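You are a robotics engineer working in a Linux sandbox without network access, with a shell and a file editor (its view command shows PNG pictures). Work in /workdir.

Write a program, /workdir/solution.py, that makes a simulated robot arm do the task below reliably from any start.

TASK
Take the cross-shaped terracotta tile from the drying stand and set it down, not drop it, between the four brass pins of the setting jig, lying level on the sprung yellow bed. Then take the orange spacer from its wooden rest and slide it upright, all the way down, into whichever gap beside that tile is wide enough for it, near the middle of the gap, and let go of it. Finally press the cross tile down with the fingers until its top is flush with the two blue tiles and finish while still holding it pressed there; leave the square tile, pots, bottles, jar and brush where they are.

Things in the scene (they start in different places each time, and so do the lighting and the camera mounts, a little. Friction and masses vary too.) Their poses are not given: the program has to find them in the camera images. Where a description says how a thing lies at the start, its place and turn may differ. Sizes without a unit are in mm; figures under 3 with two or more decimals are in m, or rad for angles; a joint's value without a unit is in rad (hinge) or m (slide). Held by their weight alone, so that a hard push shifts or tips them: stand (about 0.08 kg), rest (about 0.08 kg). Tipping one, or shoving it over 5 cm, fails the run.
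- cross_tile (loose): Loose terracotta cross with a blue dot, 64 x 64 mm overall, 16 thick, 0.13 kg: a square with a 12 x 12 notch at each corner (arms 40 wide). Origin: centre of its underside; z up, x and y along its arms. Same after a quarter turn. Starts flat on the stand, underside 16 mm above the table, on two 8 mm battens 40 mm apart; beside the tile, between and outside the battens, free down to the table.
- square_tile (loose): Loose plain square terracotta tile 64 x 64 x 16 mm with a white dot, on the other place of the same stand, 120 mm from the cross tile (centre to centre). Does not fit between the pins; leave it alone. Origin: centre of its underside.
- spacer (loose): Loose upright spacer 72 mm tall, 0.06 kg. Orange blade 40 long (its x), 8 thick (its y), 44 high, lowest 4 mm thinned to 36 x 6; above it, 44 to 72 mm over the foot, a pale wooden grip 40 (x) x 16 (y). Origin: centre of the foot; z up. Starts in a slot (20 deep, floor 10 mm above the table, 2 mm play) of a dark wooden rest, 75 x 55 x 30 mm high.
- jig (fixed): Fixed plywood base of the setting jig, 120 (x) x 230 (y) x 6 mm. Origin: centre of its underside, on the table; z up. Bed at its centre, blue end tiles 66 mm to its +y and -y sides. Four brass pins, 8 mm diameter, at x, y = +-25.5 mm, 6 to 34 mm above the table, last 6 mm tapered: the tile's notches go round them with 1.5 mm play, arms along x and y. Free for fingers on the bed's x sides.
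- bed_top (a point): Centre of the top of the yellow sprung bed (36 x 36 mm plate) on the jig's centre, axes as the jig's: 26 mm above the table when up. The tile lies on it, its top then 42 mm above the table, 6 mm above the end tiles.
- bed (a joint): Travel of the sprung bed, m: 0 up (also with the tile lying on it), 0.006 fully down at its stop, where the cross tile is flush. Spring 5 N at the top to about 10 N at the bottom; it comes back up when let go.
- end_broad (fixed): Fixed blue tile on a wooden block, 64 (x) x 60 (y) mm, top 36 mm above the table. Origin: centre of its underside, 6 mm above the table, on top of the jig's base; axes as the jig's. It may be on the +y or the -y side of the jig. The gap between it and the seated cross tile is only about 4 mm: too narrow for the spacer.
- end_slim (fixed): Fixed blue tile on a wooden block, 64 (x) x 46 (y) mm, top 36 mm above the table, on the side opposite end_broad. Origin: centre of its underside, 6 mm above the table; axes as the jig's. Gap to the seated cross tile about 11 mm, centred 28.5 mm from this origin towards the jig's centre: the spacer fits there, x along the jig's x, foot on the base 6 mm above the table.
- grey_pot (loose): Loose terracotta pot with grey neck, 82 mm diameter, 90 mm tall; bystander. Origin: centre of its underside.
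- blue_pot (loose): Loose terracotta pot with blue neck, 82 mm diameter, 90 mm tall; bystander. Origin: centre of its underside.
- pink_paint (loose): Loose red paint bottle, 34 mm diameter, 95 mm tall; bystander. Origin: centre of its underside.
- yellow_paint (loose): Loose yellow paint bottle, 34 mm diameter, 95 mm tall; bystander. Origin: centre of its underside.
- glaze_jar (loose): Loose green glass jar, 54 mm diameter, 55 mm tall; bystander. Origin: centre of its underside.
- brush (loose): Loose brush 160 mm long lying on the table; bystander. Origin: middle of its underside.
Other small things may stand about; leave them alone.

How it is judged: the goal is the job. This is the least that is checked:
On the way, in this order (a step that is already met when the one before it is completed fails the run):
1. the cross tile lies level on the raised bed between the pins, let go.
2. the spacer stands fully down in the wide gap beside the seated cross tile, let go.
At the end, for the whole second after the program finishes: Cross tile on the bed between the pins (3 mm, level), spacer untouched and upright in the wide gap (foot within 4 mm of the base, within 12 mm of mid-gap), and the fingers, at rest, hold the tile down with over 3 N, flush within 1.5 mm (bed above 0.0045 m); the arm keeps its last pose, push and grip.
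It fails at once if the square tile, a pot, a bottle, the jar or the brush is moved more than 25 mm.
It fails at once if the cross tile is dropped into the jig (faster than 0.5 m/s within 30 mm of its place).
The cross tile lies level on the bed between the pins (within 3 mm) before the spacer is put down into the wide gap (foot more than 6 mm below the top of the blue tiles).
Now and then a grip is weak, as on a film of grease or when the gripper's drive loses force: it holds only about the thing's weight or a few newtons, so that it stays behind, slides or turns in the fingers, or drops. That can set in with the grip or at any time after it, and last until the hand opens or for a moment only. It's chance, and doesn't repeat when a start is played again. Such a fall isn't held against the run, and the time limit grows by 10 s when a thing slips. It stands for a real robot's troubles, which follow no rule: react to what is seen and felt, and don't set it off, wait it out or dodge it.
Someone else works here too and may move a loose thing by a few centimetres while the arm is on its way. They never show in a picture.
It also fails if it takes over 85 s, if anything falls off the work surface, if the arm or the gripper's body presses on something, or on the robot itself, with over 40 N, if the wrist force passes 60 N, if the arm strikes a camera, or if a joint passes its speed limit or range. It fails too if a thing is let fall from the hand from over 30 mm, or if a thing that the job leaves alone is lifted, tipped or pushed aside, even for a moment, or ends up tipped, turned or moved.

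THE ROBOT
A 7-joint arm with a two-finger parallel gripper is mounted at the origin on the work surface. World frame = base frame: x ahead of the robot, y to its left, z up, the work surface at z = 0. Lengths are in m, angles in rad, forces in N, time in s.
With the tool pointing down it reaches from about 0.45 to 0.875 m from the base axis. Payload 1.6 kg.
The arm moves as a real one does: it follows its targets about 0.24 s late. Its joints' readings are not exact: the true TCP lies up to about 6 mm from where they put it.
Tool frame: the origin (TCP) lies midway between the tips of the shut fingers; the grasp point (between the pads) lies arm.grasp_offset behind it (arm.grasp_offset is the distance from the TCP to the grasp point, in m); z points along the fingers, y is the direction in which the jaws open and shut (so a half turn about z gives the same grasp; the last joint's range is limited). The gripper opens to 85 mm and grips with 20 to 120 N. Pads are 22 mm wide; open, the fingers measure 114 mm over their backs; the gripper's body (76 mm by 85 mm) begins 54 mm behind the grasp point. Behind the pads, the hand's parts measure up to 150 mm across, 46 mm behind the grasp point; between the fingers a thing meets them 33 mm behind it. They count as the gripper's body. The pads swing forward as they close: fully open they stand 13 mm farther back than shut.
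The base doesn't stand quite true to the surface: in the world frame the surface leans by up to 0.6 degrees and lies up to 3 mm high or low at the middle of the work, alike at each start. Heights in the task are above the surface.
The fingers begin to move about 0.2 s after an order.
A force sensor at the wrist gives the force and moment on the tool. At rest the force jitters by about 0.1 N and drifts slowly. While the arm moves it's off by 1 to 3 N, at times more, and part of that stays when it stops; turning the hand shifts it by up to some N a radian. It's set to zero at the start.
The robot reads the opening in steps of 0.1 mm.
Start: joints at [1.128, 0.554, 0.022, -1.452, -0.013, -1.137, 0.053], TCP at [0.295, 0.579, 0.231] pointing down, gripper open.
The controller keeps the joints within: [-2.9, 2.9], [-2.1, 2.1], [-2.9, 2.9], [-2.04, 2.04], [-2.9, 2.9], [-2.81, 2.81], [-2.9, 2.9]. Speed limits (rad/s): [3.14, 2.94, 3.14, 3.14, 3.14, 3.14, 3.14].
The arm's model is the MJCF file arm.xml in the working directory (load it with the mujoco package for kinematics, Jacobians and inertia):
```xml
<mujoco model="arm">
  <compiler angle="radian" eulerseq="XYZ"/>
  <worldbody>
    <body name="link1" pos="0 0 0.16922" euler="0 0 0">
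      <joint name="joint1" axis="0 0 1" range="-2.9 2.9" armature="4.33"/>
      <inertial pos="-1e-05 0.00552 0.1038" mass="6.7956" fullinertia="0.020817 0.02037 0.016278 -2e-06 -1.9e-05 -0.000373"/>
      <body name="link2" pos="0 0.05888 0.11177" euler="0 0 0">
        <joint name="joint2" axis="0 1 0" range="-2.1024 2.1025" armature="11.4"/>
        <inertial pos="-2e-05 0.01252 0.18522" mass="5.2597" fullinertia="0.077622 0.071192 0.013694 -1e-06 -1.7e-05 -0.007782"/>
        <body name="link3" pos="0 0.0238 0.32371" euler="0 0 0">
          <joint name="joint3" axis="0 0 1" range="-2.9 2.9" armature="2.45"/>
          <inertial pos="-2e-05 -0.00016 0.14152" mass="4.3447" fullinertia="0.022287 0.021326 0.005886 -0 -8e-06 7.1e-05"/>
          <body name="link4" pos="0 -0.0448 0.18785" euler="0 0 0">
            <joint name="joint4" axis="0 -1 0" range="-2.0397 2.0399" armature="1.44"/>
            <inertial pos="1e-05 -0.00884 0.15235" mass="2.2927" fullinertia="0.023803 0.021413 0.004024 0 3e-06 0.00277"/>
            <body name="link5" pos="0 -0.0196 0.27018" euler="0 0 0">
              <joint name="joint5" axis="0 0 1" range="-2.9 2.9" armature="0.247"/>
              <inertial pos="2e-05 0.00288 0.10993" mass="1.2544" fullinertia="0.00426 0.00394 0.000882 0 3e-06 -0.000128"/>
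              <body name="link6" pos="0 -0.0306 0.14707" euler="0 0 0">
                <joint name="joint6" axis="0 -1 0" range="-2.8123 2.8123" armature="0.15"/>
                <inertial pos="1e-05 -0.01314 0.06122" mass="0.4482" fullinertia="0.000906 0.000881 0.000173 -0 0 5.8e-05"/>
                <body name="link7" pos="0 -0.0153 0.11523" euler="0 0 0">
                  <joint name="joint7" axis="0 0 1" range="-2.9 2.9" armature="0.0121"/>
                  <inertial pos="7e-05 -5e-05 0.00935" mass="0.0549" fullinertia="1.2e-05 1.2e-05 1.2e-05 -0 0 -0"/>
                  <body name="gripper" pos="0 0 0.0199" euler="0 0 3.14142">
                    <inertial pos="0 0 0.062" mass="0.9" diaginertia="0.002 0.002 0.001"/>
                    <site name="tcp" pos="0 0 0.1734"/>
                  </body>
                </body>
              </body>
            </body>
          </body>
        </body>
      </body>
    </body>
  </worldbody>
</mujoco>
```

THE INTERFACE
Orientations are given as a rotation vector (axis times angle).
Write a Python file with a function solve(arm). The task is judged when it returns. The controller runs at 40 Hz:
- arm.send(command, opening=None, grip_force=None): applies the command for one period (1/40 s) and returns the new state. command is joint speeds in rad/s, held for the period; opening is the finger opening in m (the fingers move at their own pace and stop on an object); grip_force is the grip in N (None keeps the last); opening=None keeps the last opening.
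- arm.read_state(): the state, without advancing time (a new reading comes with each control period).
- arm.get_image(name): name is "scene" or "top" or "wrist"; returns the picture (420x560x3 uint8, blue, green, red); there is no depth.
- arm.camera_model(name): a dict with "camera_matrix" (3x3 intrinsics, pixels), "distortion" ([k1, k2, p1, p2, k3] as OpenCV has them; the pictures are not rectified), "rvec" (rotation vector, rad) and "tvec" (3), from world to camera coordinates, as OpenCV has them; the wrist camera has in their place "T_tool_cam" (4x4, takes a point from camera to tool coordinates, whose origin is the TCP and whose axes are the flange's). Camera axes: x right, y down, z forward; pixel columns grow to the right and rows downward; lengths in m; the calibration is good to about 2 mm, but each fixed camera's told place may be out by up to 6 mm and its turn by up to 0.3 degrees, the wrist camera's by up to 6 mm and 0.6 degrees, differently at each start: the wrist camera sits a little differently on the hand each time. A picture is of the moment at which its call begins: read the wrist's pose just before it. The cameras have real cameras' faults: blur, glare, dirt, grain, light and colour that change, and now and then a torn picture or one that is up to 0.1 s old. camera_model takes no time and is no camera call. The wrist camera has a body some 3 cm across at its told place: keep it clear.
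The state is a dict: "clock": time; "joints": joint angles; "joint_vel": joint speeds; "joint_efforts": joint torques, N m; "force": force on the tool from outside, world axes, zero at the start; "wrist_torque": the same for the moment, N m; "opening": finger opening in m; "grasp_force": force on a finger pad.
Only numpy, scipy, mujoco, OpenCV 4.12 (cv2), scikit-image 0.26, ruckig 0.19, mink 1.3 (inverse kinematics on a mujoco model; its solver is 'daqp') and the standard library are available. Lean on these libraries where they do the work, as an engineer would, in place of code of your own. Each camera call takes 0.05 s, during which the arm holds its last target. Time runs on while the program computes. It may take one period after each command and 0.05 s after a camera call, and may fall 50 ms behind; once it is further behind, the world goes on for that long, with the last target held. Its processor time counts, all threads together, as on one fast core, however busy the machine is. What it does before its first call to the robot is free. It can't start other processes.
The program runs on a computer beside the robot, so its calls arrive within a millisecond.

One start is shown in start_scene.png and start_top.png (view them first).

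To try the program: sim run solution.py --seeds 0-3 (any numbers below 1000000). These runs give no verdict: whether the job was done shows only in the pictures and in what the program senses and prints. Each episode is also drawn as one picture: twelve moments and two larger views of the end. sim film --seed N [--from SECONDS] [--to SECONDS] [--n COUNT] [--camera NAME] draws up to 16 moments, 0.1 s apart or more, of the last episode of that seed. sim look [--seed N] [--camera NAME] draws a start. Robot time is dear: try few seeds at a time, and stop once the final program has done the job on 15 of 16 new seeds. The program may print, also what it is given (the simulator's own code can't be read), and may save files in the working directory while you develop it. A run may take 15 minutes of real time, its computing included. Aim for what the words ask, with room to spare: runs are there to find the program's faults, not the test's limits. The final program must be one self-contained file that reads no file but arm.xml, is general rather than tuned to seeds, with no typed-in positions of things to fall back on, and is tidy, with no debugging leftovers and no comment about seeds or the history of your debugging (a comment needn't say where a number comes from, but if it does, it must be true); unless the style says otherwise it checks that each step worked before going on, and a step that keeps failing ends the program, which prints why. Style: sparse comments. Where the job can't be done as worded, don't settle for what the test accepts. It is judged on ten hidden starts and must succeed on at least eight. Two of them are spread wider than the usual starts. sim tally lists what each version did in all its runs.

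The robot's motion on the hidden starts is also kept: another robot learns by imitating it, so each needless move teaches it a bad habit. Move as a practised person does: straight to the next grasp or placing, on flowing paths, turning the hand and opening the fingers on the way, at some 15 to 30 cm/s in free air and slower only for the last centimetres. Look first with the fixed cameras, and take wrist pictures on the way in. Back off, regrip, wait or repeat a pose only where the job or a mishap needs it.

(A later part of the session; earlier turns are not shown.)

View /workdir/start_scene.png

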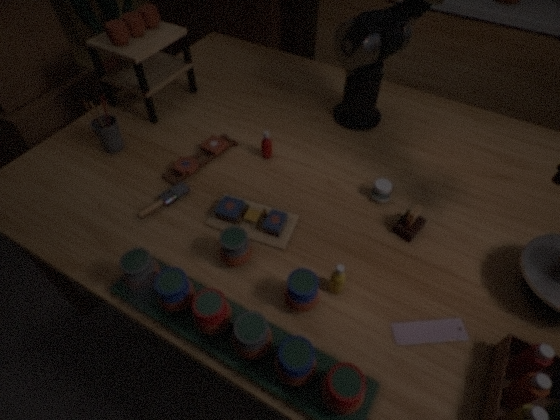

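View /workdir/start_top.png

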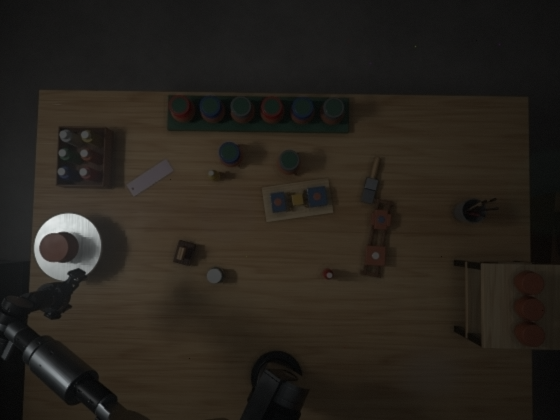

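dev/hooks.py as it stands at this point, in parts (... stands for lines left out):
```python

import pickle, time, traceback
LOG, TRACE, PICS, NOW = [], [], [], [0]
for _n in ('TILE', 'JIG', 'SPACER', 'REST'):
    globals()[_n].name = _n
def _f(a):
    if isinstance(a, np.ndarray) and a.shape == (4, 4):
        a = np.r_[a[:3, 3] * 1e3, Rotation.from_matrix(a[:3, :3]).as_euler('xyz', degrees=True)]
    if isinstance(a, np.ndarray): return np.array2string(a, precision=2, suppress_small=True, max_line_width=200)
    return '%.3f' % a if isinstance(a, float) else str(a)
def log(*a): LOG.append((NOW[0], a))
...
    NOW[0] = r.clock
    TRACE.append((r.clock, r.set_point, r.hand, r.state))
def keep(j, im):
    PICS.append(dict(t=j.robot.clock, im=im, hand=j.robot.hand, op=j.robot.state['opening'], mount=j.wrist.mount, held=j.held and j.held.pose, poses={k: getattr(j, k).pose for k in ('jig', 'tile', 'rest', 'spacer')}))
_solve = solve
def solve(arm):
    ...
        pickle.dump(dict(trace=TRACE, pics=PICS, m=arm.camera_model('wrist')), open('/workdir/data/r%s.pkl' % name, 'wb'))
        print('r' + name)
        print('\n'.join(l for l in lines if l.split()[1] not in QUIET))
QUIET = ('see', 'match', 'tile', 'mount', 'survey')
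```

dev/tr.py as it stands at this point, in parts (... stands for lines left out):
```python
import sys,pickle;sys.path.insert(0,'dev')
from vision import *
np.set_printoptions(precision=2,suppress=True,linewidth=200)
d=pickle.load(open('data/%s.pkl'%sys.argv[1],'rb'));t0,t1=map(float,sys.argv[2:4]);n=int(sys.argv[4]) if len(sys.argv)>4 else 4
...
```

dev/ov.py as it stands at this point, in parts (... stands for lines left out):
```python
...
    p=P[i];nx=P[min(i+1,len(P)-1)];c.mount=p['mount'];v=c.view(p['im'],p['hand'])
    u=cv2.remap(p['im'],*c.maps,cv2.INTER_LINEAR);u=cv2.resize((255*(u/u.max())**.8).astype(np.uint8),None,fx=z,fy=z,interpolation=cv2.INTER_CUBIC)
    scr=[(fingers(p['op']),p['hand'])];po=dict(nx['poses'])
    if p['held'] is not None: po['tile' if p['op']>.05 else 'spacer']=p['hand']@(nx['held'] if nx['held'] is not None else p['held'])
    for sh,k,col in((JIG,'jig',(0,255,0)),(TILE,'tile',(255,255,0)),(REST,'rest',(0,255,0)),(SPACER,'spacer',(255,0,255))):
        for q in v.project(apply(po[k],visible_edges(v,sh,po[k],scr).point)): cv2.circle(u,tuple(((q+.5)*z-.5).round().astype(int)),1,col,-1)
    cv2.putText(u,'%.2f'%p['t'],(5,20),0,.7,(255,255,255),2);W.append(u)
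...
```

```bash
cd /workdir; cat > solution.py <<'E'
"""Seat the cross tile in the jig, slide the spacer into the wide gap, press the tile flush.

The top camera finds the things roughly. On each way in, the wrist camera fits box models to their
edges and steers the hand; the wrist force tells when a thing is down.
"""
from collections import deque, namedtuple
from itertools import islice, product

import cv2
import mink
import mujoco
import numpy as np
import ruckig
from numpy.linalg import inv, norm
from scipy.spatial.transform import Rotation

cv2.setNumThreads(1)

MM, DEG, DT = 1e-3, np.pi / 180, 1 / 40
WIDE_OPEN, GRIP = .085, 30
CRUISE = .12  # height at which fingers and load clear the bottles and pots
BASE_TOP, BED_TOP, BLUE_TOP, TILE_TOP = .006, .026, .036, .042
GOOD_FIT, GOOD_MATCH = .55, .35


class Mishap(Exception):
    """A step went wrong and can be tried again."""


class Lost(Mishap):
    """The thing being handled has to be searched for first."""


class Failure(Exception):
    """The job cannot go on."""


# ---------------------------------------------------------------- geometry

def frame(position=(0, 0, 0), rotvec=(0, 0, 0)):
    T = np.eye(4)
    T[:3, :3] = cv2.Rodrigues(np.array(rotvec, float))[0]
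    T[:3, 3] = position
    return T


def turn(yaw):
    return frame(rotvec=(0, 0, yaw))


def nod(angle):
    return frame(rotvec=(0, angle, 0))


def about(point, T):
    return frame(point) @ T @ frame(np.negative(point))


def apply(T, points):
    return points @ T[:3, :3].T + T[:3, 3]


def wrap(angle):
    return (angle + np.pi) % (2 * np.pi) - np.pi


def heading(T):
    return np.arctan2(-T[0, 1], T[1, 1])


def pitch(T):
    return np.arctan2(-T[2, 0], T[2, 2])


def lean(T):
    return np.arccos(np.clip(T[2, 2], -1, 1))


def polar(T):
    return np.array([np.hypot(T[0, 3], T[1, 3]), np.arctan2(T[1, 3], T[0, 3])])


def apart(A, B):
    return norm(A[:2, 3] - B[:2, 3])


def askew(A, B):
    return max(abs(wrap(heading(A) - heading(B))), abs(wrap(pitch(A) - pitch(B))))


# The hand frame is the tool frame turned over: z runs up the fingers, the camera is on +x.
FLIP = frame(rotvec=(np.pi, 0, 0))


# ---------------------------------------------------------------- models of the things

WOOD, PLY, SHADE = (105, 150, 190), (115, 165, 190), (60, 90, 110)
TERRA, BLUE, YELLOW = (65, 85, 165), (165, 110, 70), (65, 185, 215)
DARK, PALE, ORANGE = (35, 38, 55), (125, 170, 210), (30, 90, 200)
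OPPONENT = np.array([[.2, .2, .2], [0, -1, 1], [1, -.5, -.5]], np.float32)
DARKER, REDDER, BLUER, YELLOWER, ANY = (-1, 0, 0), (0, 1, 0), (0, 0, 1), (0, 0, -1), (0, 0, 0)
CORNERS = np.array(list(product((-1, 1), repeat=3)), float)

# Sizes in mm. `edges` names those worth fitting; `inside` is how a part differs from its surround.
Box = namedtuple('Box', 'size centre colour edges inside', defaults=(None, '', ANY))
Dot = namedtuple('Dot', 'radius centre colour inside')
Edges = namedtuple('Edges', 'point tangent out face_a face_b crease inside owner')


def box_samples(box, owner):
    half, centre, axes = np.array(box.size) / 2, np.array(box.centre, float), np.eye(3)
    for along, sign_a, sign_b in product(range(3), (-1, 1), (-1, 1)):
        a, b = [k for k in range(3) if k != along]
        if 'all' in box.edges or 'top' in box.edges and b == 2 and sign_b > 0:
            face_a, face_b, reach = sign_a * axes[a], sign_b * axes[b], half[along] - 1.5
            for s in np.linspace(-reach, reach, int(np.clip(5 + reach / 2, 6, 20))):
                point = centre + half * (face_a + face_b) + s * axes[along]
                yield (point * MM, axes[along], face_a + face_b, face_a, face_b,
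                       'creases' in box.edges, box.inside, owner)


def dot_samples(dot):
    for angle in np.arange(40) * np.pi / 20:
        out = np.array([np.cos(angle), np.sin(angle), 0])
        yield ((dot.centre + dot.radius * out) * MM, (-out[1], out[0], 0), out, (0, 0, 1), (0, 0, -1),
               False, dot.inside, -1)


class Shape:
    """Boxes and dots, in painting order.

    `radius` (mm) bounds its template, `top` (mm) is the height of its best-seen face, `period` the
    turn after which it looks the same, `emphasis` the worth of each colour channel in a match.
    """

    def __init__(self, boxes, dots=(), radius=0, top=0, period=2 * np.pi, emphasis=(1, 1, 1)):
        self.boxes, self.dots, self.period = boxes, dots, period
        self.radius, self.pivot = radius * MM, np.array([0, 0, top * MM])
        self.emphasis = np.diag(emphasis).astype(np.float32)
        self.centres = np.array([box.centre for box in boxes]) * MM
        self.halves = np.array([box.size for box in boxes]) * MM / 2
        self.corners = self.centres[:, None] + self.halves[:, None] * CORNERS
        rows = [row for i, box in enumerate(boxes) if box.edges for row in box_samples(box, i)]
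        rows += [row for dot in dots for row in dot_samples(dot)]
        self.edges = Edges(*map(np.array, zip(*rows))) if rows else None

    def twins(self, pose):
        return [pose @ turn(a) for a in np.arange(0, 2 * np.pi - .1, self.period)]

    def settled(self, pose):
        """The pose set level, unless it leans by more than a fit may err."""
        if lean(pose) > 4.5 * DEG:
            return pose
        return frame(apply(pose, self.pivot), (0, 0, heading(pose))) @ frame(-self.pivot)

    def yaws(self, pose, step):
        return np.arange(0, self.period if lean(pose) < 4.5 * DEG else 2 * np.pi, step)

    def hides(self, eye, points, margin):
        """Which of the boxes lie between the eye and each point, all in the shape's frame."""
        ray = (points - eye)[:, None] + 1e-12
        near = (self.centres - self.halves - margin - eye) / ray
        far = (self.centres + self.halves + margin - eye) / ray
        enter, leave = np.minimum(near, far).max(2), np.maximum(near, far).min(2)
        return (enter < leave) & (enter < 1) & (leave > 0)


def spacer_shape(blade, grip):
    return Shape([Box((*blade, 40), (0, 0, 24), ORANGE, 'all', REDDER),
                  Box((*grip, 28), (0, 0, 58), PALE, 'all creases')],
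                 radius=50, top=58, period=np.pi, emphasis=(.4, 1, .6))


TILE = Shape([Box((40, 12, 16), (0, 26, 8), TERRA, 'top creases'),
              Box((40, 12, 16), (0, -26, 8), TERRA, 'top creases'),
              Box((64, 40, 16), (0, 0, 8), TERRA, 'top creases')],
             [Dot(12, (0, 0, 16.3), BLUE, BLUER)],
             radius=42, top=16, period=np.pi / 2, emphasis=(.25, 1, .4))
# The jig's frame is taken with the slim tile on +y. The blue tiles' bevels make them look smaller.
JIG = Shape([Box((120, 230, 6), (0, 0, 3), PLY),
             Box((56, 80, .1), (0, 3, 6), SHADE),
             Box((36, 36, 3), (0, 0, 24.5), YELLOW, 'top', YELLOWER),
             Box((63.6, 45.6, 30), (0, 66, 21), BLUE, 'top', BLUER),
             Box((63.6, 59.6, 30), (0, -66, 21), BLUE, 'top', BLUER)],
            [Dot(12.9, (0, y, 36.3), TERRA, YELLOWER) for y in (66, -66)], radius=105, top=36)
LOADED_REST = Shape([Box((75, 55, 30), (0, 0, 15), DARK, 'all', DARKER),
                     Box((40, 8, 24), (0, 0, 42), ORANGE),
                     Box((40, 16, 28), (0, 0, 68), PALE)],
                    radius=62, top=30, period=np.pi, emphasis=(1, .35, .35))
REST = Shape(LOADED_REST.boxes[:1])
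# The fingers close along a shape's y, so the spacer has a model for each way of holding it.
SPACER = spacer_shape((40, 8), (40, 16))
SPACER_EDGEWISE = spacer_shape((8, 40), (16, 40))

# How far a fit may stray from its prior pose: x, y, z, roll, pitch, yaw.
UPRIGHT = np.array([10 * MM, 10 * MM, 5 * MM, .5 * DEG, .5 * DEG, 5 * DEG])
LOOSE = np.array([10 * MM, 10 * MM, 10 * MM, 2.5 * DEG, 2.5 * DEG, 5 * DEG])
SLOTTED = np.array([1 * MM, 1 * MM, 1.5 * MM, 3 * DEG, 2 * DEG, 3 * DEG])
PINCHED = np.array([3 * MM, .7 * MM, 3 * MM, .3 * DEG, 1.5 * DEG, .4 * DEG])


def tip_setback(opening):
    """How far the fingertips stand behind the TCP: each pad swings on a 57.5 mm link."""
    return .0572 - np.sqrt(.0575 ** 2 - (opening / 2 - .0057) ** 2)


def fingers(opening):
    y, tip = opening / 2 / MM, tip_setback(opening) / MM
    pads = [Box((22, 14, 40), (0, side * (y + 7), tip + 20)) for side in (-1, 1)]
    links = [Box((36, 70, 50), (0, side * (.8 * y + 37), tip + 63)) for side in (-1, 1)]
    return Shape(pads + links)


def pad_outline(opening):
    """The tips and the far edges of the pads' inner faces, as the wrist camera sees them."""
    tip, rows = tip_setback(opening), []
    for y in (-opening / 2, opening / 2):
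        ends = [((x, y, tip), (1, 0, 0), (0, 0, -1)) for x in np.linspace(-7, 7, 12) * MM]
        sides = [((-11 * MM, y, tip + z), (0, 0, 1), (-1, 0, 0)) for z in np.linspace(5, 22, 14) * MM]
        rows += [(point, tangent, out, out, out, True, DARKER, -1) for point, tangent, out in ends + sides]
    return Edges(*map(np.array, zip(*rows)))


# ---------------------------------------------------------------- vision

class Camera:
    def __init__(self, model):
        self.K = np.array(model['camera_matrix'])
        self.maps = cv2.initUndistortRectifyMap(self.K, np.array(model['distortion']), None, self.K,
                                                (560, 420), cv2.CV_32FC1)
        if 'T_tool_cam' in model:
            self.mount = FLIP @ model['T_tool_cam']
        else:
            self.mount = inv(frame(model['tvec'], model['rvec']))

    def view(self, image, carrier=np.eye(4), velocity=np.zeros(3)):
        image = cv2.remap(image.astype(np.float32), *self.maps, cv2.INTER_LINEAR,
                          borderMode=cv2.BORDER_REPLICATE)
        return View(cv2.transform(image, OPPONENT), self.K, carrier @ self.mount, velocity)


class View:
    """An undistorted picture in opponent colours, and where it was taken from."""

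    def __init__(self, image, K, pose, velocity):
        self.image, self.velocity = image, velocity
        self.eye, self.P = pose[:3, 3], K @ inv(pose)[:3]

    def project(self, points):
        h = points @ self.P[:, :3].T + self.P[:, 3]
        return h[:, :2] / h[:, 2:]

    def plan(self, centre, cells, step):
        """The picture as a map of the level plane through `centre`, reaching `cells` (x, y) each way."""
        x, y = centre[:2] - cells * step
        H = self.P @ [[step, 0, x], [0, step, y], [0, 0, centre[2]], [0, 0, 1]]
        return cv2.warpPerspective(self.image, H, tuple(map(int, 2 * cells + 1)),
                                   flags=cv2.INTER_LINEAR | cv2.WARP_INVERSE_MAP,
                                   borderMode=cv2.BORDER_REPLICATE)

    def cast(self, points, centre, cells, step):
        """Where points appear in such a map."""
        on_plane = self.eye + (points - self.eye) * (centre[2] - self.eye[2]) / (points[..., 2:] - self.eye[2])
        return (on_plane - centre)[..., :2] / step + cells


def detail(plan, shape, step):
    """A map with most of its shading taken out and its channels weighted to suit a shape."""
    size = (2 * round(10 * MM / step) + 1,) * 2
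    return cv2.transform(plan - .85 * cv2.blur(cv2.blur(plan, size), size), shape.emphasis)


def template(view, shape, pose, centre, step):
    cells, fine = int(shape.radius / step), 3
    canvas = np.empty((fine * (2 * cells + 1),) * 2 + (3,), np.uint8)
    cv2.rectangle(canvas, (0, 0), canvas.shape[:2], WOOD, -1)

    def fill(pixels, colour):
        fixed_point = np.round(((pixels + .5) * fine - .5) * 16).astype(np.int32)
        cv2.fillConvexPoly(canvas, cv2.convexHull(fixed_point), colour, shift=4)

    upper = np.argsort(CORNERS @ pose[2, :3])[4:]
    for box, pixels in zip(shape.boxes, view.cast(apply(pose, shape.corners), centre, cells, step)):
        fill(pixels, SHADE if box.colour == BLUE else [.7 * c for c in box.colour])
        fill(pixels[upper], box.colour)
    if shape.dots:
        rims = apply(pose, shape.edges.point[shape.edges.owner < 0]).reshape(len(shape.dots), -1, 3)
        for dot, pixels in zip(shape.dots, view.cast(rims, centre, cells, step)):
            fill(pixels, dot.colour)
    small = cv2.resize(canvas, (2 * cells + 1,) * 2, interpolation=cv2.INTER_AREA).astype(np.float32)
    return detail(cv2.GaussianBlur(cv2.transform(small, OPPONENT), (3, 3), .6), shape, step)


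def middle(shape, pose):
    corners = apply(pose, shape.corners)
    return np.append(corners.mean((0, 1))[:2], corners[..., 2].max(1).mean())


def matches(view, shape, pose, reach, yaws, step, screens=()):
    """Yield (correlation, pose), best first, over trial turns and shifts within `reach` of a pose.

    `screens` are the (shape, pose) pairs that may stand in the way.
    """
    centre, slide = middle(shape, pose), (np.broadcast_to(reach, 2) / step).astype(int)
    cells = int(shape.radius / step) + slide
    plan = view.plan(centre, cells, step)
    hidden = np.zeros(plan.shape[:2], np.uint8)
    for screen, at in screens:
        for pixels in view.cast(apply(at, screen.corners), centre, cells, step):
            cv2.fillConvexPoly(hidden, cv2.convexHull(pixels.round().astype(np.int32)), 1)
    plan[hidden > 0] = cv2.mean(plan, 1 - hidden)[:3]
    plan = detail(plan, shape, step)
    trials = [about(centre, turn(yaw)) @ pose for yaw in yaws]
    scores = np.array([cv2.matchTemplate(plan, template(view, shape, trial, centre, step), cv2.TM_CCOEFF_NORMED)
                       for trial in trials])
    peaks = scores.max(0)
    while True:
        _, score, _, (i, j) = cv2.minMaxLoc(peaks)
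        yield score, frame(np.append(((i, j) - slide) * step, 0)) @ trials[scores[:, j, i].argmax()]
        cv2.circle(peaks, (i, j), int(40 * MM / step), -1, -1)


def best(results):
    return max(results, key=lambda result: result[0])


def survey(view, shape, pose, ruled_out=()):
    """Search the whole work area for a shape that lies as in `pose`: (correlation, pose)."""
    yaws, step = shape.yaws(pose, 15 * DEG), max(5 * MM, shape.radius / 14)
    candidates = []
    for y in (-.4, 0, .4):
        band = frame(np.append((.52, y) - middle(shape, pose)[:2], 0)) @ pose
        candidates += islice(matches(view, shape, band, (.3, .21), yaws, step), 4)
    candidates = [T for _, T in sorted(candidates, key=lambda c: -c[0])
                  if .3 < polar(T)[0] < .88 and all(apart(T, other) > .06 for other in ruled_out)]
    turns = np.arange(-10, 11, 5) * DEG
    if shape is JIG:
        turns = np.append(turns, turns + np.pi)
    return best([(0, pose)] + [next(matches(view, shape, T, 13 * MM, turns, 2.5 * MM)) for T in candidates[:4]])


def visible_edges(view, shape, pose, screens):
    edges, eye = shape.edges, apply(inv(pose), view.eye)
    sight = eye - edges.point
    sight /= norm(sight, axis=1, keepdims=True)
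    facing = np.sort([(sight * edges.face_a).sum(1), (sight * edges.face_b).sum(1)], axis=0)
    keep = (facing[0] < .01) & (facing[1] > .05) | edges.crease & (facing[0] > .12)
    behind = shape.hides(eye, edges.point, .6 * MM) & (np.arange(len(shape.boxes)) != edges.owner[:, None])
    keep &= (edges.owner < 0) | ~behind.any(1)
    for screen, at in screens:
        keep &= ~screen.hides(apply(inv(at), view.eye), apply(inv(at) @ pose, edges.point), 2 * MM).any(1)
    pixels = view.project(apply(pose, edges.point))
    keep &= ((pixels > 8) & (pixels < (551, 411))).all(1)
    return Edges(*(column[keep] for column in edges))


def find_steps(view, edges, pose, width):
    """Look `width` pixels along each edge sample's normal for a step in colour: (pixel, normal, trust)."""
    pixel = view.project(apply(pose, edges.point))
    along = view.project(apply(pose, edges.point + MM * edges.tangent)) - pixel
    along /= norm(along, axis=1, keepdims=True)
    normal = along[:, ::-1] * (1, -1)
    outward = view.project(apply(pose, edges.point + MM * edges.out)) - pixel
    normal *= np.sign((normal * outward).sum(1))[:, None]
    offsets = np.arange(-width - 2, width + 3)
    line = pixel[:, None] + offsets[:, None] * normal[:, None]
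    profile = sum(cv2.remap(view.image, (line + s * along[:, None]).astype(np.float32), None, cv2.INTER_LINEAR)
                  for s in (-1.5, 0, 1.5)) / 3
    level = profile[..., 0].mean(1, keepdims=True) + 6
    strength = norm(profile[:, :-2] - profile[:, 2:], axis=2) / level
    tint = profile / (profile[..., :1] + 6)
    tint[..., 0] = profile[..., 0]
    agrees = ((tint[:, :-2] - tint[:, 2:]) * edges.inside[:, None]).sum(2) >= 0
    before, here, after = strength[:, :-2], strength[:, 1:-1], strength[:, 2:]
    merit = np.sqrt(here) * (here >= before) * (here >= after) * agrees[:, 1:-1]
    merit *= np.exp(-.5 * (offsets[2:-2] / width) ** 2)
    rows, k = np.arange(len(pixel)), merit.argmax(1)
    before, here, after = before[rows, k], here[rows, k], after[rows, k]
    shift = k - width + np.clip(.5 * (after - before) / (2 * here - before - after + 1e-9), -.5, .5)
    return pixel + shift[:, None] * normal, normal, (merit[rows, k] > 0) * np.clip(here / .15, 0, 1)


def fit_edges(view, edges, pose, prior, slack, widths):
    """Refine a pose on the picture's edges by robust Gauss-Newton: (share of samples that fit, pose)."""
    if len(edges.point) < 20:
        return 0, pose
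    start = inv(prior) @ pose
    x = np.append(start[:3, 3], Rotation.from_matrix(start[:3, :3]).as_rotvec())
    stiffness = np.diag(slack ** -2)
    for width in widths:
        target, normal, trust = find_steps(view, edges, pose, width)
        for scale in np.maximum(width / np.array([1, 2, 4, 6]), .6):
            world = apply(pose, edges.point)
            pixel, depth = view.project(world), world @ view.P[2, :3] + view.P[2, 3]
            error = ((target - pixel) * normal).sum(1)
            pull = normal @ view.P[:2, :3] - np.outer((normal * pixel).sum(1), view.P[2, :3])
            pull = pull @ prior[:3, :3] / depth[:, None]
            J = np.hstack([pull, np.cross((world - pose[:3, 3]) @ prior[:3, :3], pull)])
            weight = trust / (1 + (error / scale) ** 2) ** 2
            x += np.linalg.solve(J.T * weight @ J + stiffness, J.T @ (weight * error) - stiffness @ x)
            pose = prior @ frame(x[:3], x[3:])
    return np.mean(trust * (np.abs(error) < 1.2)), pose


def fit(view, shape, pose, slack, screens=(), widths=(7, 4, 2)):
    return fit_edges(view, visible_edges(view, shape, pose, screens), pose, pose, slack, widths)


def fit_mount(camera, image, opening):
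    """The wrist camera's true mount, from where the fingers appear: (quality, mount)."""
    view, outline = camera.view(image), pad_outline(opening)
    slack = np.array([5 * MM] * 3 + [.2 * DEG, .2 * DEG, .5 * DEG])
    quality, hand = best(fit_edges(view, outline, frame((x * MM, y * MM, 0)), np.eye(4), slack, (12, 6, 3, 2))
                         for x, y in product((-4, 0, 4), (-3, 3)))
    return quality, inv(hand) @ camera.mount


class Track:
    """A thing's pose, pooled from its last few sightings."""

    def __init__(self, shape, pose, slack):
        self.shape, self.pose, self.slack = shape, pose, slack
        self.sightings = deque(maxlen=4)
        self.misses, self.scatter = 0, np.inf

    @property
    def settled(self):
        return self.shape.settled(self.pose)

    def add(self, quality, pose, velocity=np.zeros(3)):
        log('see', self.shape, quality, pose)
        if quality < GOOD_FIT:
            self.misses += 1
            return False
        self.misses, pivot = 0, self.shape.pivot
        self.sightings.appendleft((pose, velocity))
        poses, velocities = map(np.array, zip(*self.sightings))
        points = poses[:, :3, :3] @ pivot + poses[:, :3, 3]

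        # A picture up to 0.1 s old shows the thing shifted along the hand's motion.
        def freshened(anchor):
            age = ((points - anchor) * velocities).sum(1) / ((velocities ** 2).sum(1) + 1e-4)
            return points - np.clip(age, 0, .11)[:, None] * velocities

        def discord(anchor):
            return np.minimum(norm(freshened(anchor) - anchor, axis=1), 4 * MM).sum()

        anchor = min(points, key=discord) if len(points) > 1 else apply(self.pose, pivot)
        points = freshened(anchor)
        agree = (norm(points - anchor, axis=1) < 4 * MM) | (len(points) == 1)
        point, chosen = np.median(points[agree], axis=0), poses[agree]
        spread = Rotation.from_matrix((inv(chosen[0]) @ chosen)[:, :3, :3]).as_rotvec()
        self.pose = chosen[0] @ frame(rotvec=np.median(spread, axis=0))
        self.pose[:3, 3] += point - apply(self.pose, pivot)
        self.scatter = norm((points - point)[:2, :2], axis=1).max() if agree.sum() > 2 else np.inf
        return True

    def steady(self, tolerance):
        return self.scatter < tolerance and self.misses < 2

    def follow(self, view, screens, reach, swing):
        """Refit the thing where it was; if it is not there, match it within `reach` and `swing` first."""
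        shape, result = self.shape, (0, self.pose)
        if self.sightings:
            result = fit(view, shape, self.settled, self.slack, screens)
        if result[0] < .7:
            steps = round(swing * (1 if self.misses < 2 else 2) / (7.5 * DEG))
            turns = np.arange(-steps, steps + 1) * 7.5 * DEG
            score, guess = next(matches(view, shape, self.settled, reach, turns, 2.5 * MM, screens))
            log('match', shape, score, guess)
            if score > GOOD_MATCH:
                result = best([result, fit(view, shape, guess, self.slack, screens, (9, 6, 3, 2))])
        return self.add(*result, view.velocity)


# ---------------------------------------------------------------- motion

class Axes:
    """Jerk-limited set points for a group of coordinates."""

    def __init__(self, position):
        n = len(position)
        self.generator = ruckig.Ruckig(n, DT)
        self.input, self.output = ruckig.InputParameter(n), ruckig.OutputParameter(n)
        self.input.synchronization = ruckig.Synchronization.No
        self.aim(position, np.ones(n), np.ones(n))
        self.halt(position)

    @property
    def position(self):
        return np.array(self.input.current_position)

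    @property
    def arrived(self):
        return norm(self.position - self.input.target_position) < .1 * MM

    def halt(self, position):
        self.input.current_position = self.input.target_position = list(position)
        self.input.current_velocity = self.input.current_acceleration = [0.] * len(position)

    def aim(self, target, speed, acceleration):
        self.input.target_position, self.input.max_velocity = list(target), list(speed)
        self.input.max_acceleration = list(acceleration)
        self.input.max_jerk = [7 * a for a in acceleration]

    def step(self):
        self.generator.update(self.input, self.output)
        self.output.pass_to_input(self.input)


def wrist_angle(hand):
    """Roughly the last joint's angle at a hand pose."""
    return wrap(polar(hand)[1] - heading(hand))


def wrist_radius(hand):
    return norm(hand[:2, 3] + .31 * hand[:2, 2])


class Robot:
    """Steers the hand in cylinder coordinates, so that its paths arc round the base."""

    def __init__(self, arm):
        self.model = mujoco.MjModel.from_xml_path('arm.xml')
        self.data, self.config = mujoco.MjData(self.model), mink.Configuration(self.model)
        self.tcp_task = mink.FrameTask('tcp', 'site', position_cost=1, orientation_cost=.3)
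        self.elbow_task = mink.PostureTask(self.model, cost=[0, 0, .02, 0, 0, 0, 0])
        self.limits = [mink.ConfigurationLimit(self.model, min_distance_from_limits=.025)]
        self.arm, self.state = arm, arm.read_state()
        joints = self.state['joints']
        self.config.update(joints)
        self.hand = self.kinematics(joints)
        self.across = Axes([*polar(self.hand), heading(self.hand), pitch(self.hand), joints[2]])
        self.up = Axes([self.hand[2, 3]])
        self.opening, self.owed, self.sag = WIDE_OPEN, 0, np.zeros(2)
        self.path = deque([self.hand] * 20, maxlen=20)
        self.forces = deque([self.state['force']] * 16, maxlen=16)

    def kinematics(self, joints):
        self.data.qpos[:] = joints
        mujoco.mj_kinematics(self.model, self.data)
        tool = frame(self.data.site_xpos[0])
        tool[:3, :3] = self.data.site_xmat[0].reshape(3, 3)
        return tool @ FLIP

    @property
    def clock(self):
        return self.state['clock']

    @property
    def set_point(self):
        return self.path[-1]

    @property
    def velocity(self):
        ahead = self.kinematics(self.state['joints'] + .01 * self.state['joint_vel'])
        return (ahead - self.hand)[:3, 3] / .01

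    @property
    def earlier_force(self):
        return np.median(list(self.forces)[:8], axis=0)

    def aim_across(self, hand):
        now, (radius, bearing) = self.across.position, polar(hand) - self.sag
        # Close to the base the elbow must swing out for the hand to get down to the table.
        swivel = min(now[4], np.clip(9 * (wrist_radius(hand) - .53), -1.3, 0))
        target = np.array([radius, bearing, bearing - wrist_angle(hand), pitch(hand), swivel])
        left = np.abs(target - now)
        duration = np.hypot(left[0], left[1] * now[0]) / .27
        durations = np.maximum(duration - np.array([0, 0, .3, .3, 0]), [.01, .01, .3, .3, .3])
        speed = np.clip(left / durations, (.04, .08, .3, .2, .1), (.27, .7, 1.4, .8, .8))
        self.across.aim(target, speed, (.6, .7 / now[0], 3, 2, 2))

    def aim_up(self, z, speed=.22):
        self.up.aim([z], [speed], [.8])

    def stop_descent(self):
        """Call off the way down that the lagging arm has yet to make."""
        self.up.halt([self.hand[2, 3]])

    def tick(self, steps=1):
        for _ in range(steps + self.owed):
            self.across.step()
            self.up.step()
            radius, bearing, yaw, tilt, swivel = self.across.position
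            position = (radius * np.cos(bearing), radius * np.sin(bearing), self.up.position[0])
            self.path.append(frame(position, (0, 0, yaw)) @ nod(tilt))
        self.owed = 0
        self.tcp_task.set_target(mink.SE3.from_matrix(self.set_point @ FLIP))
        self.elbow_task.set_target(np.eye(7)[2] * swivel)
        speeds = mink.solve_ik(self.config, [self.tcp_task, self.elbow_task], DT, 'daqp',
                               damping=1e-6, limits=self.limits)
        speeds /= max(1, np.abs(speeds).max() / 2.7)
        self.config.integrate_inplace(speeds, DT)
        self.state = self.arm.send(speeds, opening=self.opening, grip_force=GRIP)
        self.hand = self.kinematics(self.state['joints'])
        self.forces.append(self.state['force'])
        then, now = self.path[0], self.set_point
        if apart(then, now) < 2 * MM and abs(then[2, 3] - now[2, 3]) < 30 * MM and askew(then, now) < DEG:
            error = polar(self.hand) - polar(self.path[-10])
            self.sag += .1 * (np.clip(error, -2 * MM, 2 * MM) - self.sag)
        trace(self)

    def picture(self, name):
        """A picture holds the arm's target for two periods: make one up before it and one after."""
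        self.tick(2)
        self.owed = 1
        return self.arm.get_image(name)


# ---------------------------------------------------------------- the job

# Heights over the goal. The hand stays above `gate` until it is within `tolerance` sideways, then
# descends at `speeds` (heights, speeds) and feels for the seat to `beyond` under the goal.
Descent = namedtuple('Descent', 'gate tolerance speeds beyond')
ONTO_TILE = Descent(.021, 2.5 * MM, ((0, .02, .08), (.05, .07, .2)), 0)
ONTO_SPACER = Descent(.033, 2.5 * MM, ((0, .03, .09), (.05, .08, .2)), 0)
ONTO_BED = Descent(.014, .6 * MM, ((.002, .009, .02, .085), (.012, .025, .045, .2)), .007)
INTO_GAP = Descent(.042, .6 * MM, ((.001, .014, .028, .04, .05, .11), (.008, .045, .04, .03, .05, .2)), .007)
ONTO_BLUE = Descent(.014, 2 * MM, ((.002, .02, .085), (.01, .05, .2)), .007)
FIRM_PUSH, LIGHT_PUSH = 9, 2.5


class Job:
    def __init__(self, arm):
        self.robot = Robot(arm)
        self.top, self.wrist = Camera(arm.camera_model('top')), Camera(arm.camera_model('wrist'))
        self.jig = self.tile = self.rest = self.spacer = self.held = None
        self.last_look, self.last_seen, self.in_rest = -1, None, True
        self.blocked = []

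    def run(self):
        self.calibrate()
        self.find_things()
        self.persist('seat the tile', self.seat_tile, self.search_tile)
        self.persist('set the spacer', self.set_spacer, self.search_spacer)
        self.persist('press the tile', self.press, None)

    def persist(self, what, step, search):
        for _ in range(4):
            try:
                return step()
            except Mishap as mishap:
                print(f'{self.robot.clock:.1f} s, trying to {what}: {mishap}')
                log('MISHAP', mishap)
                if isinstance(mishap, Lost):
                    search()
        raise Failure(f'could not {what} in four tries')

    # Looking

    def calibrate(self):
        for _ in range(4):
            image = self.robot.picture('wrist')
            quality, mount = fit_mount(self.wrist, image, self.robot.state['opening'])
            if quality > .6:
                self.wrist.mount = mount
                return
        raise Failure('the wrist camera does not see the fingers')

    def top_view(self):
        return self.top.view(np.mean([self.robot.picture('top') for _ in range(2)], axis=0))

    def find_things(self):
        for _ in range(3):
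            view = self.top_view()
            scores, (jig, tile, rest) = zip(*(survey(view, shape, frame((0, 0, z))) for shape, z in
                                              ((JIG, 0), (TILE, 16 * MM), (LOADED_REST, 0))))
            log('survey', scores, jig, tile, rest)
            if min(scores) > GOOD_MATCH:
                break
        else:
            raise Failure('the top camera does not show the jig, the cross tile and the spacer')
        flat = np.array([3 * MM, 3 * MM, MM, .1 * DEG, .1 * DEG, 10 * DEG])
        _, tile = best(fit(view, TILE, tile @ turn(yaw), flat, (), (2, 2, 1)) for yaw in TILE.yaws(tile, 15 * DEG))
        self.jig, self.tile = Track(JIG, jig, UPRIGHT), Track(TILE, tile, LOOSE)
        self.rest = Track(LOADED_REST, rest, UPRIGHT)
        self.spacer = Track(SPACER, rest @ frame((0, 0, 10 * MM)), LOOSE)

    def look(self):
        """A wrist picture, and the things in it that may hide others."""
        robot = self.robot
        image = robot.picture('wrist')
        keep(self, image)
        self.last_look = robot.clock
        view = self.wrist.view(image, robot.hand, robot.velocity)
        screens = [(fingers(robot.state['opening']), robot.hand)]
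        if self.held:
            self.refit_load(view, screens)
            screens.append((self.held.shape, robot.hand @ self.held.pose))
        return view, screens

    def refit_load(self, view, screens):
        """Follow the held thing, which can only slide along the pads or turn between them."""
        held, hand = self.held, self.robot.hand
        latest = held.sightings[0][0] if held.sightings else held.pose
        pose = frame((latest[0, 3], 0, latest[2, 3])) @ nod(pitch(latest))
        result = fit(view, held.shape, hand @ pose, PINCHED, screens)
        if result[0] < .75:
            slips = [frame((0, 0, z * MM)) for z in (-12, -5, 5)]
            slips += [about((0, 0, .012), nod(a * DEG)) for a in np.array([-8, 8]) * (1 + held.misses % 4)]
            other = best(fit(view, held.shape, hand @ slip @ pose, PINCHED, screens) for slip in slips)
            if other[0] > result[0] + .1:
                result = other
        held.add(result[0], inv(hand) @ result[1])

    def see_in_rest(self, view, screens):
        rest = self.rest
        if rest.follow(view, screens, .06, 22.5 * DEG):
            seen = LOADED_REST.settled(rest.sightings[0][0])
            result = fit(view, SPACER, seen @ frame((0, 0, 10 * MM)), SLOTTED, screens + [(REST, seen)])
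            self.spacer.add(*result, view.velocity)

    def see_jig(self, view, screens):
        """Follow the jig and the tile that lies in it."""
        jig, seat = self.jig, self.tile
        if jig.follow(view, screens + [(TILE, jig.pose @ seat.pose)], .02, 0):
            seen = jig.sightings[0][0]
            quality, pose = fit(view, TILE, seen @ seat.settled, seat.slack, screens)
            seat.add(quality, inv(seen) @ pose)

    def search(self, name, guesses):
        """Find a lost thing that lies like one of the (shape, pose) guesses: (shape, pose)."""
        robot, place, visited = self.robot, self.last_seen, []
        for _ in range(3):
            hover = frame(place[:3, 3], (0, 0, heading(robot.hand)))
            robot.aim_up(CRUISE + .03)
            while not (robot.up.arrived and robot.across.arrived) or norm(robot.velocity) > .02:
                if robot.set_point[2, 3] > CRUISE - .02:
                    robot.aim_across(hover)
                robot.tick()
            view, screens = self.look()
            found = []
            for shape, pose in guesses:
                pose = frame((*place[:2, 3], 0)) @ pose
                for score, T in islice(matches(view, shape, pose, .13, shape.yaws(pose, 10 * DEG), 3 * MM, screens), 2):
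                    tilts = [(0, 0), (-.3, 0), (.3, 0), (0, -.3), (0, .3)]
                    quality, T = best(fit(view, shape, T @ about(shape.pivot, frame(rotvec=(*tilt, 0))), LOOSE,
                                          screens, (9, 9, 6, 3, 2)) for tilt in tilts)
                    log('search', shape, score, quality, T)
                    if quality > GOOD_FIT and score > GOOD_MATCH:
                        found.append((quality + score, shape, T))
            if found:
                return best(found)[1:]
            visited.append(place)
            view = self.top_view()
            score, place = best(survey(view, shape, pose, visited) for shape, pose in guesses)
            log('survey', score, place)
            if score < GOOD_MATCH:
                break
        raise Failure(f'the {name} is nowhere to be seen in a pose from which it can be taken')

    def search_tile(self):
        self.tile = Track(*self.search('cross tile', [(TILE, frame((0, 0, 12 * MM)))]), LOOSE)

    def search_spacer(self):
        shape, pose = self.search('spacer', [(LOADED_REST, np.eye(4)),
                                             (SPACER, frame((0, 0, BASE_TOP))),
                                             (SPACER, frame((-.036, 0, .025)) @ nod(90 * DEG)),
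                                             (SPACER_EDGEWISE, frame((-.036, 0, .015)) @ nod(90 * DEG))])
        self.in_rest = shape is LOADED_REST
        if self.in_rest:
            self.rest = Track(shape, pose, UPRIGHT)
            shape, pose = SPACER, pose @ frame((0, 0, 10 * MM))
        self.spacer = Track(shape, pose, LOOSE)

    # Moving

    def tick(self):
        robot = self.robot
        robot.tick()
        if self.held and robot.state['opening'] < width(self.held.shape) - 5 * MM:
            self.held, robot.opening = None, WIDE_OPEN
            self.last_seen = frame(.1 * robot.velocity) @ robot.hand
            raise Lost('it slipped out of the fingers')

    def easiest(self, hands, jaws):
        """The index of the hand pose that is in reach, clear of the jig and nearest in turn."""
        now = self.robot.hand
        tips = np.array(list(product((-.011, .011), (-1, 1), (tip_setback(jaws),))))
        tips = np.vstack([tips * (1, y, 1) for y in (jaws / 2, jaws / 2 + .015)])

        def cost(hand):
            points = apply(inv(self.jig.pose) @ hand, tips)[:, None]
            fouls = (np.abs(points - JIG.centres) < JIG.halves + 2 * MM).all(2).any()
            fouls |= any(apart(hand, T) < .02 and abs(hand[:3, 1] @ T[:3, 1]) > .9 for T in self.blocked)
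            beyond = lean(hand) > 70 * DEG or abs(wrist_angle(hand)) > 2.4 or wrist_radius(hand) < .36
            turning = abs(wrist_angle(hand) - wrist_angle(now)) + abs(wrap(heading(hand) - heading(now)))
            return turning + 20 * abs(hand[2, 1]) + 10 * fouls + 50 * beyond

        return int(np.argmin([cost(hand) for hand in hands]))

    def approach(self, goal, track, see, descent, cruise):
        """Fly to `goal()` in one sweep, calling `see` on the way in; return the push that ends it, if any."""
        robot, near_since, committed = self.robot, None, False
        while True:
            target, now = goal(), robot.set_point
            distance, skew = apart(target, now), askew(target, now)
            height, left = now[2, 3] - target[2, 3], robot.hand[2, 3] - target[2, 3]
            near = distance < .045 and skew < 25 * DEG
            near_since = near_since or near and robot.clock
            waited = robot.clock - near_since if near_since else 0
            tolerance = descent.tolerance * max(1, waited - .5)
            if self.held:
                ready = self.held.steady(tolerance) or self.held.misses > 4
            else:
                ready = robot.state['opening'] > width(track.shape) + 10 * MM
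            lined_up = distance < tolerance + MM and skew < 1.5 * DEG and apart(target, robot.hand) < 5 * MM
            committed = committed and distance < 8 * MM or ready and lined_up and track.steady(tolerance)

            if committed or near and height > descent.gate - 5 * MM or now[2, 3] > cruise - .05:
                robot.aim_across(target)
            if committed or near and track.sightings:
                z = target[2, 3] + (-descent.beyond if committed else descent.gate + max(0, distance - 15 * MM))
                robot.aim_up(z, np.interp(height, *descent.speeds) if z < now[2, 3] else .15)
            else:
                robot.aim_up(cruise, .22 if now[2, 3] < cruise else .05)
            if committed and robot.up.arrived and left < 4 * MM:
                return None
            if not committed and waited > (5 if track.sightings else 1.8):
                self.last_seen = target
                raise (Mishap if self.held else Lost)('the wrist camera gets no steady sight of the goal')

            since_look = robot.clock - self.last_look
            if apart(target, robot.hand) < .11:
                if since_look > .14 and not (committed and left < 7 * MM):
                    see(*self.look())
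            elif self.held and since_look > .35:
                self.look()
            self.tick()

            push = robot.state['force'] - robot.earlier_force
            seating = committed and descent.beyond and left < 4 * MM
            if near and robot.velocity[2] < .005 and push[2] > (LIGHT_PUSH if seating else FIRM_PUSH):
                robot.stop_descent()
                log('touch', left / MM, push)
                return push

    def grasp(self, track, offsets, see, descent):
        """Take a thing with the hand at one of `offsets` in its frame."""
        robot, shape = self.robot, track.shape
        robot.opening = min(WIDE_OPEN, width(shape) + 28 * MM)

        def options():
            return [twin @ offset for twin in shape.twins(track.settled) for offset in offsets]

        chosen = options()[self.easiest(options(), robot.opening)]

        def goal():
            nonlocal chosen
            chosen = max(options(), key=lambda T: (T[:3, :3] * chosen[:3, :3]).sum())
            return chosen

        if self.approach(goal, track, see, descent, CRUISE + .01) is not None:
            self.blocked.append(chosen)
            self.back_off(chosen[2, 3] + descent.gate)
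            raise Mishap('the fingers met something on the way down')
        jaws, robot.opening, began = robot.opening, 0, robot.clock
        while robot.state['grasp_force'] < GRIP / 2 and robot.clock < began + .9:
            self.tick()
        log('gripped', robot.state['opening'], robot.state['grasp_force'])
        if abs(robot.state['opening'] - width(shape)) > 4 * MM or robot.state['grasp_force'] < GRIP / 2:
            robot.opening = jaws
            self.back_off(chosen[2, 3] + descent.gate)
            raise Mishap('the grasp did not take')
        pose = max(shape.twins(inv(robot.hand) @ track.settled), key=lambda T: T[1, 1])
        self.held = Track(shape, frame((pose[0, 3], 0, pose[2, 3])) @ nod(pitch(pose)), PINCHED)

    def back_off(self, z):
        self.robot.aim_up(z, .1)
        while not self.robot.up.arrived:
            self.tick()

    def set_down(self, spot, see, descent):
        """Bring the held thing to `spot()` and let go: (whether the seat was felt, the thing's pose)."""
        robot, held, nudge = self.robot, self.held, np.zeros(3)

        def options():
            pose = held.settled
            grip = nod(-pitch(pose)) @ frame(-pose[:3, 3])
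            return [frame(nudge) @ spot() @ turn(a) @ grip for a in (0, np.pi)]

        side = self.easiest(options(), width(held.shape))
        hanging = max(0, -apply(held.pose, held.shape.corners)[..., 2].min(), -apply(inv(held.pose), np.zeros(3))[2])
        for _ in range(3):
            push = self.approach(lambda: options()[side], self.jig, see, descent, CRUISE + hanging)
            robot.stop_descent()
            if push is None or robot.hand[2, 3] - options()[side][2, 3] < 4 * MM:
                break
            print(f'{robot.clock:.1f} s: it caught on the way down')
            self.back_off(options()[side][2, 3] + descent.gate)
            if norm(push[:2]) > 1.5:
                nudge[:2] += .8 * MM * push[:2] / norm(push[:2])
        else:
            raise Mishap('it will not go down')
        log('held', held.pose, 'jig', self.jig.pose)
        pose = robot.hand @ held.settled
        self.held, robot.opening, began = None, width(held.shape) + 16 * MM, robot.clock
        while robot.state['opening'] < width(held.shape) + 5 * MM:
            self.tick()
            if robot.clock > began + 2:
                raise Failure('the fingers do not open')
        self.last_seen = pose
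        return push is not None, pose

    def inspect(self, track, screens):
        """Look at a thing just let go, while the hand starts to rise; return its pose in the jig."""
        for n in range(5):
            view, near = self.look()
            track.add(*fit(view, track.shape, track.settled, track.slack, near + screens), view.velocity)
            self.tick()
            if len(track.sightings) > 1 or n > 1 and not track.sightings:
                break
        log('inspect', len(track.sightings), inv(self.jig.settled) @ track.pose)
        return inv(self.jig.settled) @ track.pose

    # Steps

    def seat_tile(self):
        jig = self.jig
        if not self.held:
            self.grasp(self.tile, [frame((0, 0, 3 * MM - tip_setback(width(TILE))))],
                       lambda view, screens: self.tile.follow(view, screens, .06, 22.5 * DEG), ONTO_TILE)
        _, pose = self.set_down(lambda: jig.settled @ frame((0, 0, BED_TOP)) @ turn(90 * DEG),
                                lambda view, screens: jig.follow(view, screens, .03, 7.5 * DEG), ONTO_BED)
        self.robot.aim_up(CRUISE + .01)
        self.tile = Track(TILE, pose, LOOSE)
        seat = self.inspect(self.tile, [])
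        if not self.tile.sightings:
            raise Lost('the tile is not where it was let go')
        if norm(seat[:2, 3]) > 2.8 * MM or abs(seat[2, 3] - BED_TOP) > 3.5 * MM or lean(seat) > 4.5 * DEG:
            raise Mishap('the tile does not lie level between the pins')
        # From here on the tile is followed in the jig's frame.
        self.tile = Track(TILE, seat, np.array([2 * MM, 2 * MM, MM, .3 * DEG, .3 * DEG, 2 * DEG]))

    def take_spacer(self):
        spacer = self.spacer

        def see(view, screens):
            self.spacer.follow(view, screens + [(JIG, self.jig.pose)], .03, 15 * DEG)

        if lean(spacer.pose) < 45 * DEG:
            self.grasp(spacer, [frame((0, 0, 47 * MM))], self.see_in_rest if self.in_rest else see, ONTO_SPACER)
            return
        # A fallen spacer is laid on the broad blue tile, where there is room to take it at a slant.
        self.grasp(spacer, [frame((side * 5 * MM, 0, .055)) @ nod(-side * 90 * DEG) for side in (-1, 1)],
                   see, ONTO_SPACER)
        lying = frame((0, -.036, BLUE_TOP + spacer.shape.halves[1, 0])) @ turn(-90 * DEG) @ nod(90 * DEG)
        _, pose = self.set_down(lambda: self.jig.settled @ lying, self.see_jig, ONTO_BLUE)
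        self.spacer = Track(spacer.shape, pose, LOOSE)
        self.back_off(pose[2, 3] + .05)
        self.grasp(self.spacer, [frame((0, 0, .054)) @ nod(-55 * DEG)], see, ONTO_SPACER)

    def set_spacer(self):
        robot, jig = self.robot, self.jig
        if not self.held:
            self.take_spacer()
        self.in_rest, shape = False, self.held.shape
        jig.sightings.clear()
        jig.scatter = np.inf

        def gap():
            y = (self.tile.pose[1, 3] + 32 * MM + 43 * MM) / 2
            return jig.settled @ frame((0, y, BASE_TOP)) @ turn(0 if shape is SPACER else 90 * DEG)

        felt, pose = self.set_down(gap, self.see_jig, INTO_GAP)
        robot.aim_up(jig.pose[2, 3] + .09, .15)
        self.spacer = Track(shape, pose, SLOTTED)
        foot = self.inspect(self.spacer, [(JIG, jig.pose), (TILE, jig.pose @ self.tile.pose)])
        if not (felt or self.spacer.sightings):
            raise Lost('the spacer was neither felt nor seen to be down')
        if (np.abs(foot[:3, 3] - (0, .0375, BASE_TOP)) > (.009, .005, .004)).any() or lean(foot) > 10 * DEG:
            raise Mishap('the spacer does not stand on the base in the middle of the gap')

    def press(self):
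        robot = self.robot
        # A little off centre, away from the spacer, but still over the bed.
        spots = [self.jig.settled @ frame((0, -8 * MM, TILE_TOP)) @ turn(a * DEG) for a in (0, 90, 180, 270)]
        spot = spots[self.easiest(spots, 0)]
        over_spacer = spot[2, 3] + .036 + .012 * np.sin(lean(robot.hand))
        robot.aim_up(over_spacer + .012, .15)
        while robot.set_point[2, 3] < over_spacer + 2 * MM:
            self.tick()
        robot.opening = 0
        while apart(spot, robot.set_point) > 12 * MM or askew(spot, robot.set_point) > 5 * DEG:
            robot.aim_across(spot)
            self.tick()
        while True:
            robot.aim_across(spot)
            height = robot.set_point[2, 3] - spot[2, 3]
            robot.aim_up(spot[2, 3] - 8 * MM, np.interp(height, (.002, .03), (.012, .1)))
            self.tick()
            push, left = (robot.state['force'] - robot.earlier_force)[2], robot.hand[2, 3] - spot[2, 3]
            if push > (LIGHT_PUSH if left < 5 * MM else FIRM_PUSH):
                break
            if robot.up.arrived:
                raise Mishap('the tile was not felt')
        log('touch', left / MM, push)
        if left > 5 * MM:
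            robot.stop_descent()
            raise Mishap('the fingers met something above the tile')
        zero, touched = robot.earlier_force[2], robot.hand[2, 3]
        z = touched - 7.6 * MM
        for _ in range(5):
            robot.aim_up(z, .012)
            while not robot.up.arrived and robot.state['force'][2] - zero < 25:
                self.tick()
            z = robot.up.position[0]
            robot.up.halt([z])
            for _ in range(14):
                self.tick()
            force, travel = robot.state['force'][2] - zero, touched - robot.hand[2, 3]
            log('pressing', force, travel / MM)
            if 12.5 < force < 30:
                if travel < 5 * MM:
                    break
                return
            z -= np.clip((18 - force) / 12, -1, 1) * MM
        raise Mishap('the tile does not go down flush')


def width(shape):
    """The size across which the fingers hold a thing."""
    return np.ptp(shape.corners[..., 1])


def solve(arm):
    try:
        Job(arm).run()
        print('done: the tile is held flush')
    except Failure as failure:
        print(f'stopped: {failure}')
E
python - <<'E'
s=open('/workdir/dev/hooks.py').read()
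s=s.replace("('TILE', 'JIG', 'SPACER', 'REST')","('TILE', 'JIG', 'SPACER', 'LOADED_REST', 'SPACER_EDGEWISE')")
s=s.replace("def _f(a):\n","def _f(a):\n    if isinstance(a, Shape): return a.name\n    if isinstance(a, np.floating): a = float(a)\n")
s=s.replace("held=j.held and j.held.pose,","held=j.held and j.held.pose, hs=j.held and j.held.shape.name, ss=j.spacer.shape.name,")
s=s.replace("'tile', 'mount', 'survey')","'survey', 'gripped', 'held')")
open('/workdir/dev/hooks.py','w').write(s)
for f in('ov','tr'):
    s=open('/workdir/dev/%s.py'%f).read().replace("sys.path.insert(0,'dev')","sys.path.insert(0,'.')").replace("from vision import","from solution import")
    s=s.replace("    if p['held'] is not None: po['tile' if p['op']>.05 else 'spacer']","    if np.abs(po['tile'][:2,3]).max()<.02: po['tile']=po['jig']@po['tile']\n    if p['held'] is not None: po['tile' if p['hs']=='TILE' else 'spacer']").replace("(REST,'rest'","(LOADED_REST,'rest'").replace("(SPACER,'spacer'","(globals()[nx['ss']],'spacer'")
    open('/workdir/dev/%s.py'%f,'w').write(s)
E
cp solution.py dev/main.py; cat dev/main.py dev/hooks.py > dev/run.py; sim run dev/run.py --seeds 4,6,8,9 | grep -v drawn
```

```text
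seed 4: ran (23.85 s, 0.35 s of it while the program computed)
  peaks (forces smoothed over 0.04 s; joint_speed as a share of its limit): {'wrist_N': 19.86, 'joint_speed': 0.37}
  printed:
    done: the tile is held flush
    r22640487624
     10.00 touch -0.207 [-1.05 -0.07  4.47]
     10.45 inspect 2 [-0.17  0.51 25.91 -0.34 -1.83 89.48]
     19.25 touch 3.885 [-0.03  0.66  7.71]
     19.70 inspect 2 [ 2.13 37.71  6.93  0.16 -0.25  1.2 ]
     21.77 touch 0.944 3.740
     22.50 pressing 19.369 6.056
seed 6: ran (23.77 s, 0.33 s of it while the program computed)
  peaks (forces smoothed over 0.04 s; joint_speed as a share of its limit): {'wrist_N': 14.08, 'joint_speed': 0.46}
  printed:
    done: the tile is held flush
    r22647109761
     10.57 touch -1.250 [-0.29  0.81  3.32]
     11.03 inspect 2 [-0.02  0.76 25.46 -0.29  0.32 90.12]
     19.27 touch -3.407 [-0.73  0.27  6.61]
     19.73 inspect 2 [  -0.79   38.31    5.08    0.23    0.21 -179.85]
     21.75 touch 0.175 3.575
     22.48 pressing 13.458 5.955
seed 8: ran (26.33 s, 0.31 s of it while the program computed)
  peaks (forces smoothed over 0.04 s; joint_speed as a share of its limit): {'wrist_N': 24.07, 'joint_speed': 0.59}
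  printed:
    6.3 s, trying to seat the tile: it slipped out of the fingers
    done: the tile is held flush
    r22655279046
      6.31 MISHAP it slipped out of the fingers
      7.08 search TILE 0.910 0.927 [ 379.04 -183.74    9.43    0.06    1.47   18.62]
      7.08 search TILE 0.656 0.857 [ 497.3  -161.07   22.6    15.54    1.16    0.83]
     12.61 touch -0.043 [-0.65 -0.19  4.32]
     13.06 inspect 2 [  0.03  -0.58  26.48  -0.1    0.02 -90.3 ]
     21.81 touch 1.286 [-1.04  1.93 12.57]
     22.26 inspect 2 [   0.14   38.32    5.55   -0.14    0.26 -179.52]
     24.28 touch -0.012 3.166
     25.03 pressing 22.437 6.141
seed 9: ran (24.77 s, 0.34 s of it while the program computed)
  peaks (forces smoothed over 0.04 s; joint_speed as a share of its limit): {'wrist_N': 23.62, 'joint_speed': 0.39}
  printed:
    done: the tile is held flush
    r22642571562
     10.44 touch -0.306 [-0.03  0.21  4.51]
     10.89 inspect 2 [  0.49  -0.37  26.13  -0.32  -0.19 -90.04]
     20.24 touch -2.202 [ 0.77  0.74 10.19]
     20.69 inspect 2 [  -0.23   37.62    3.96    0.01    0.29 -179.59]
     22.74 touch -0.128 3.227
     23.47 pressing 20.892 5.964
4 run
```

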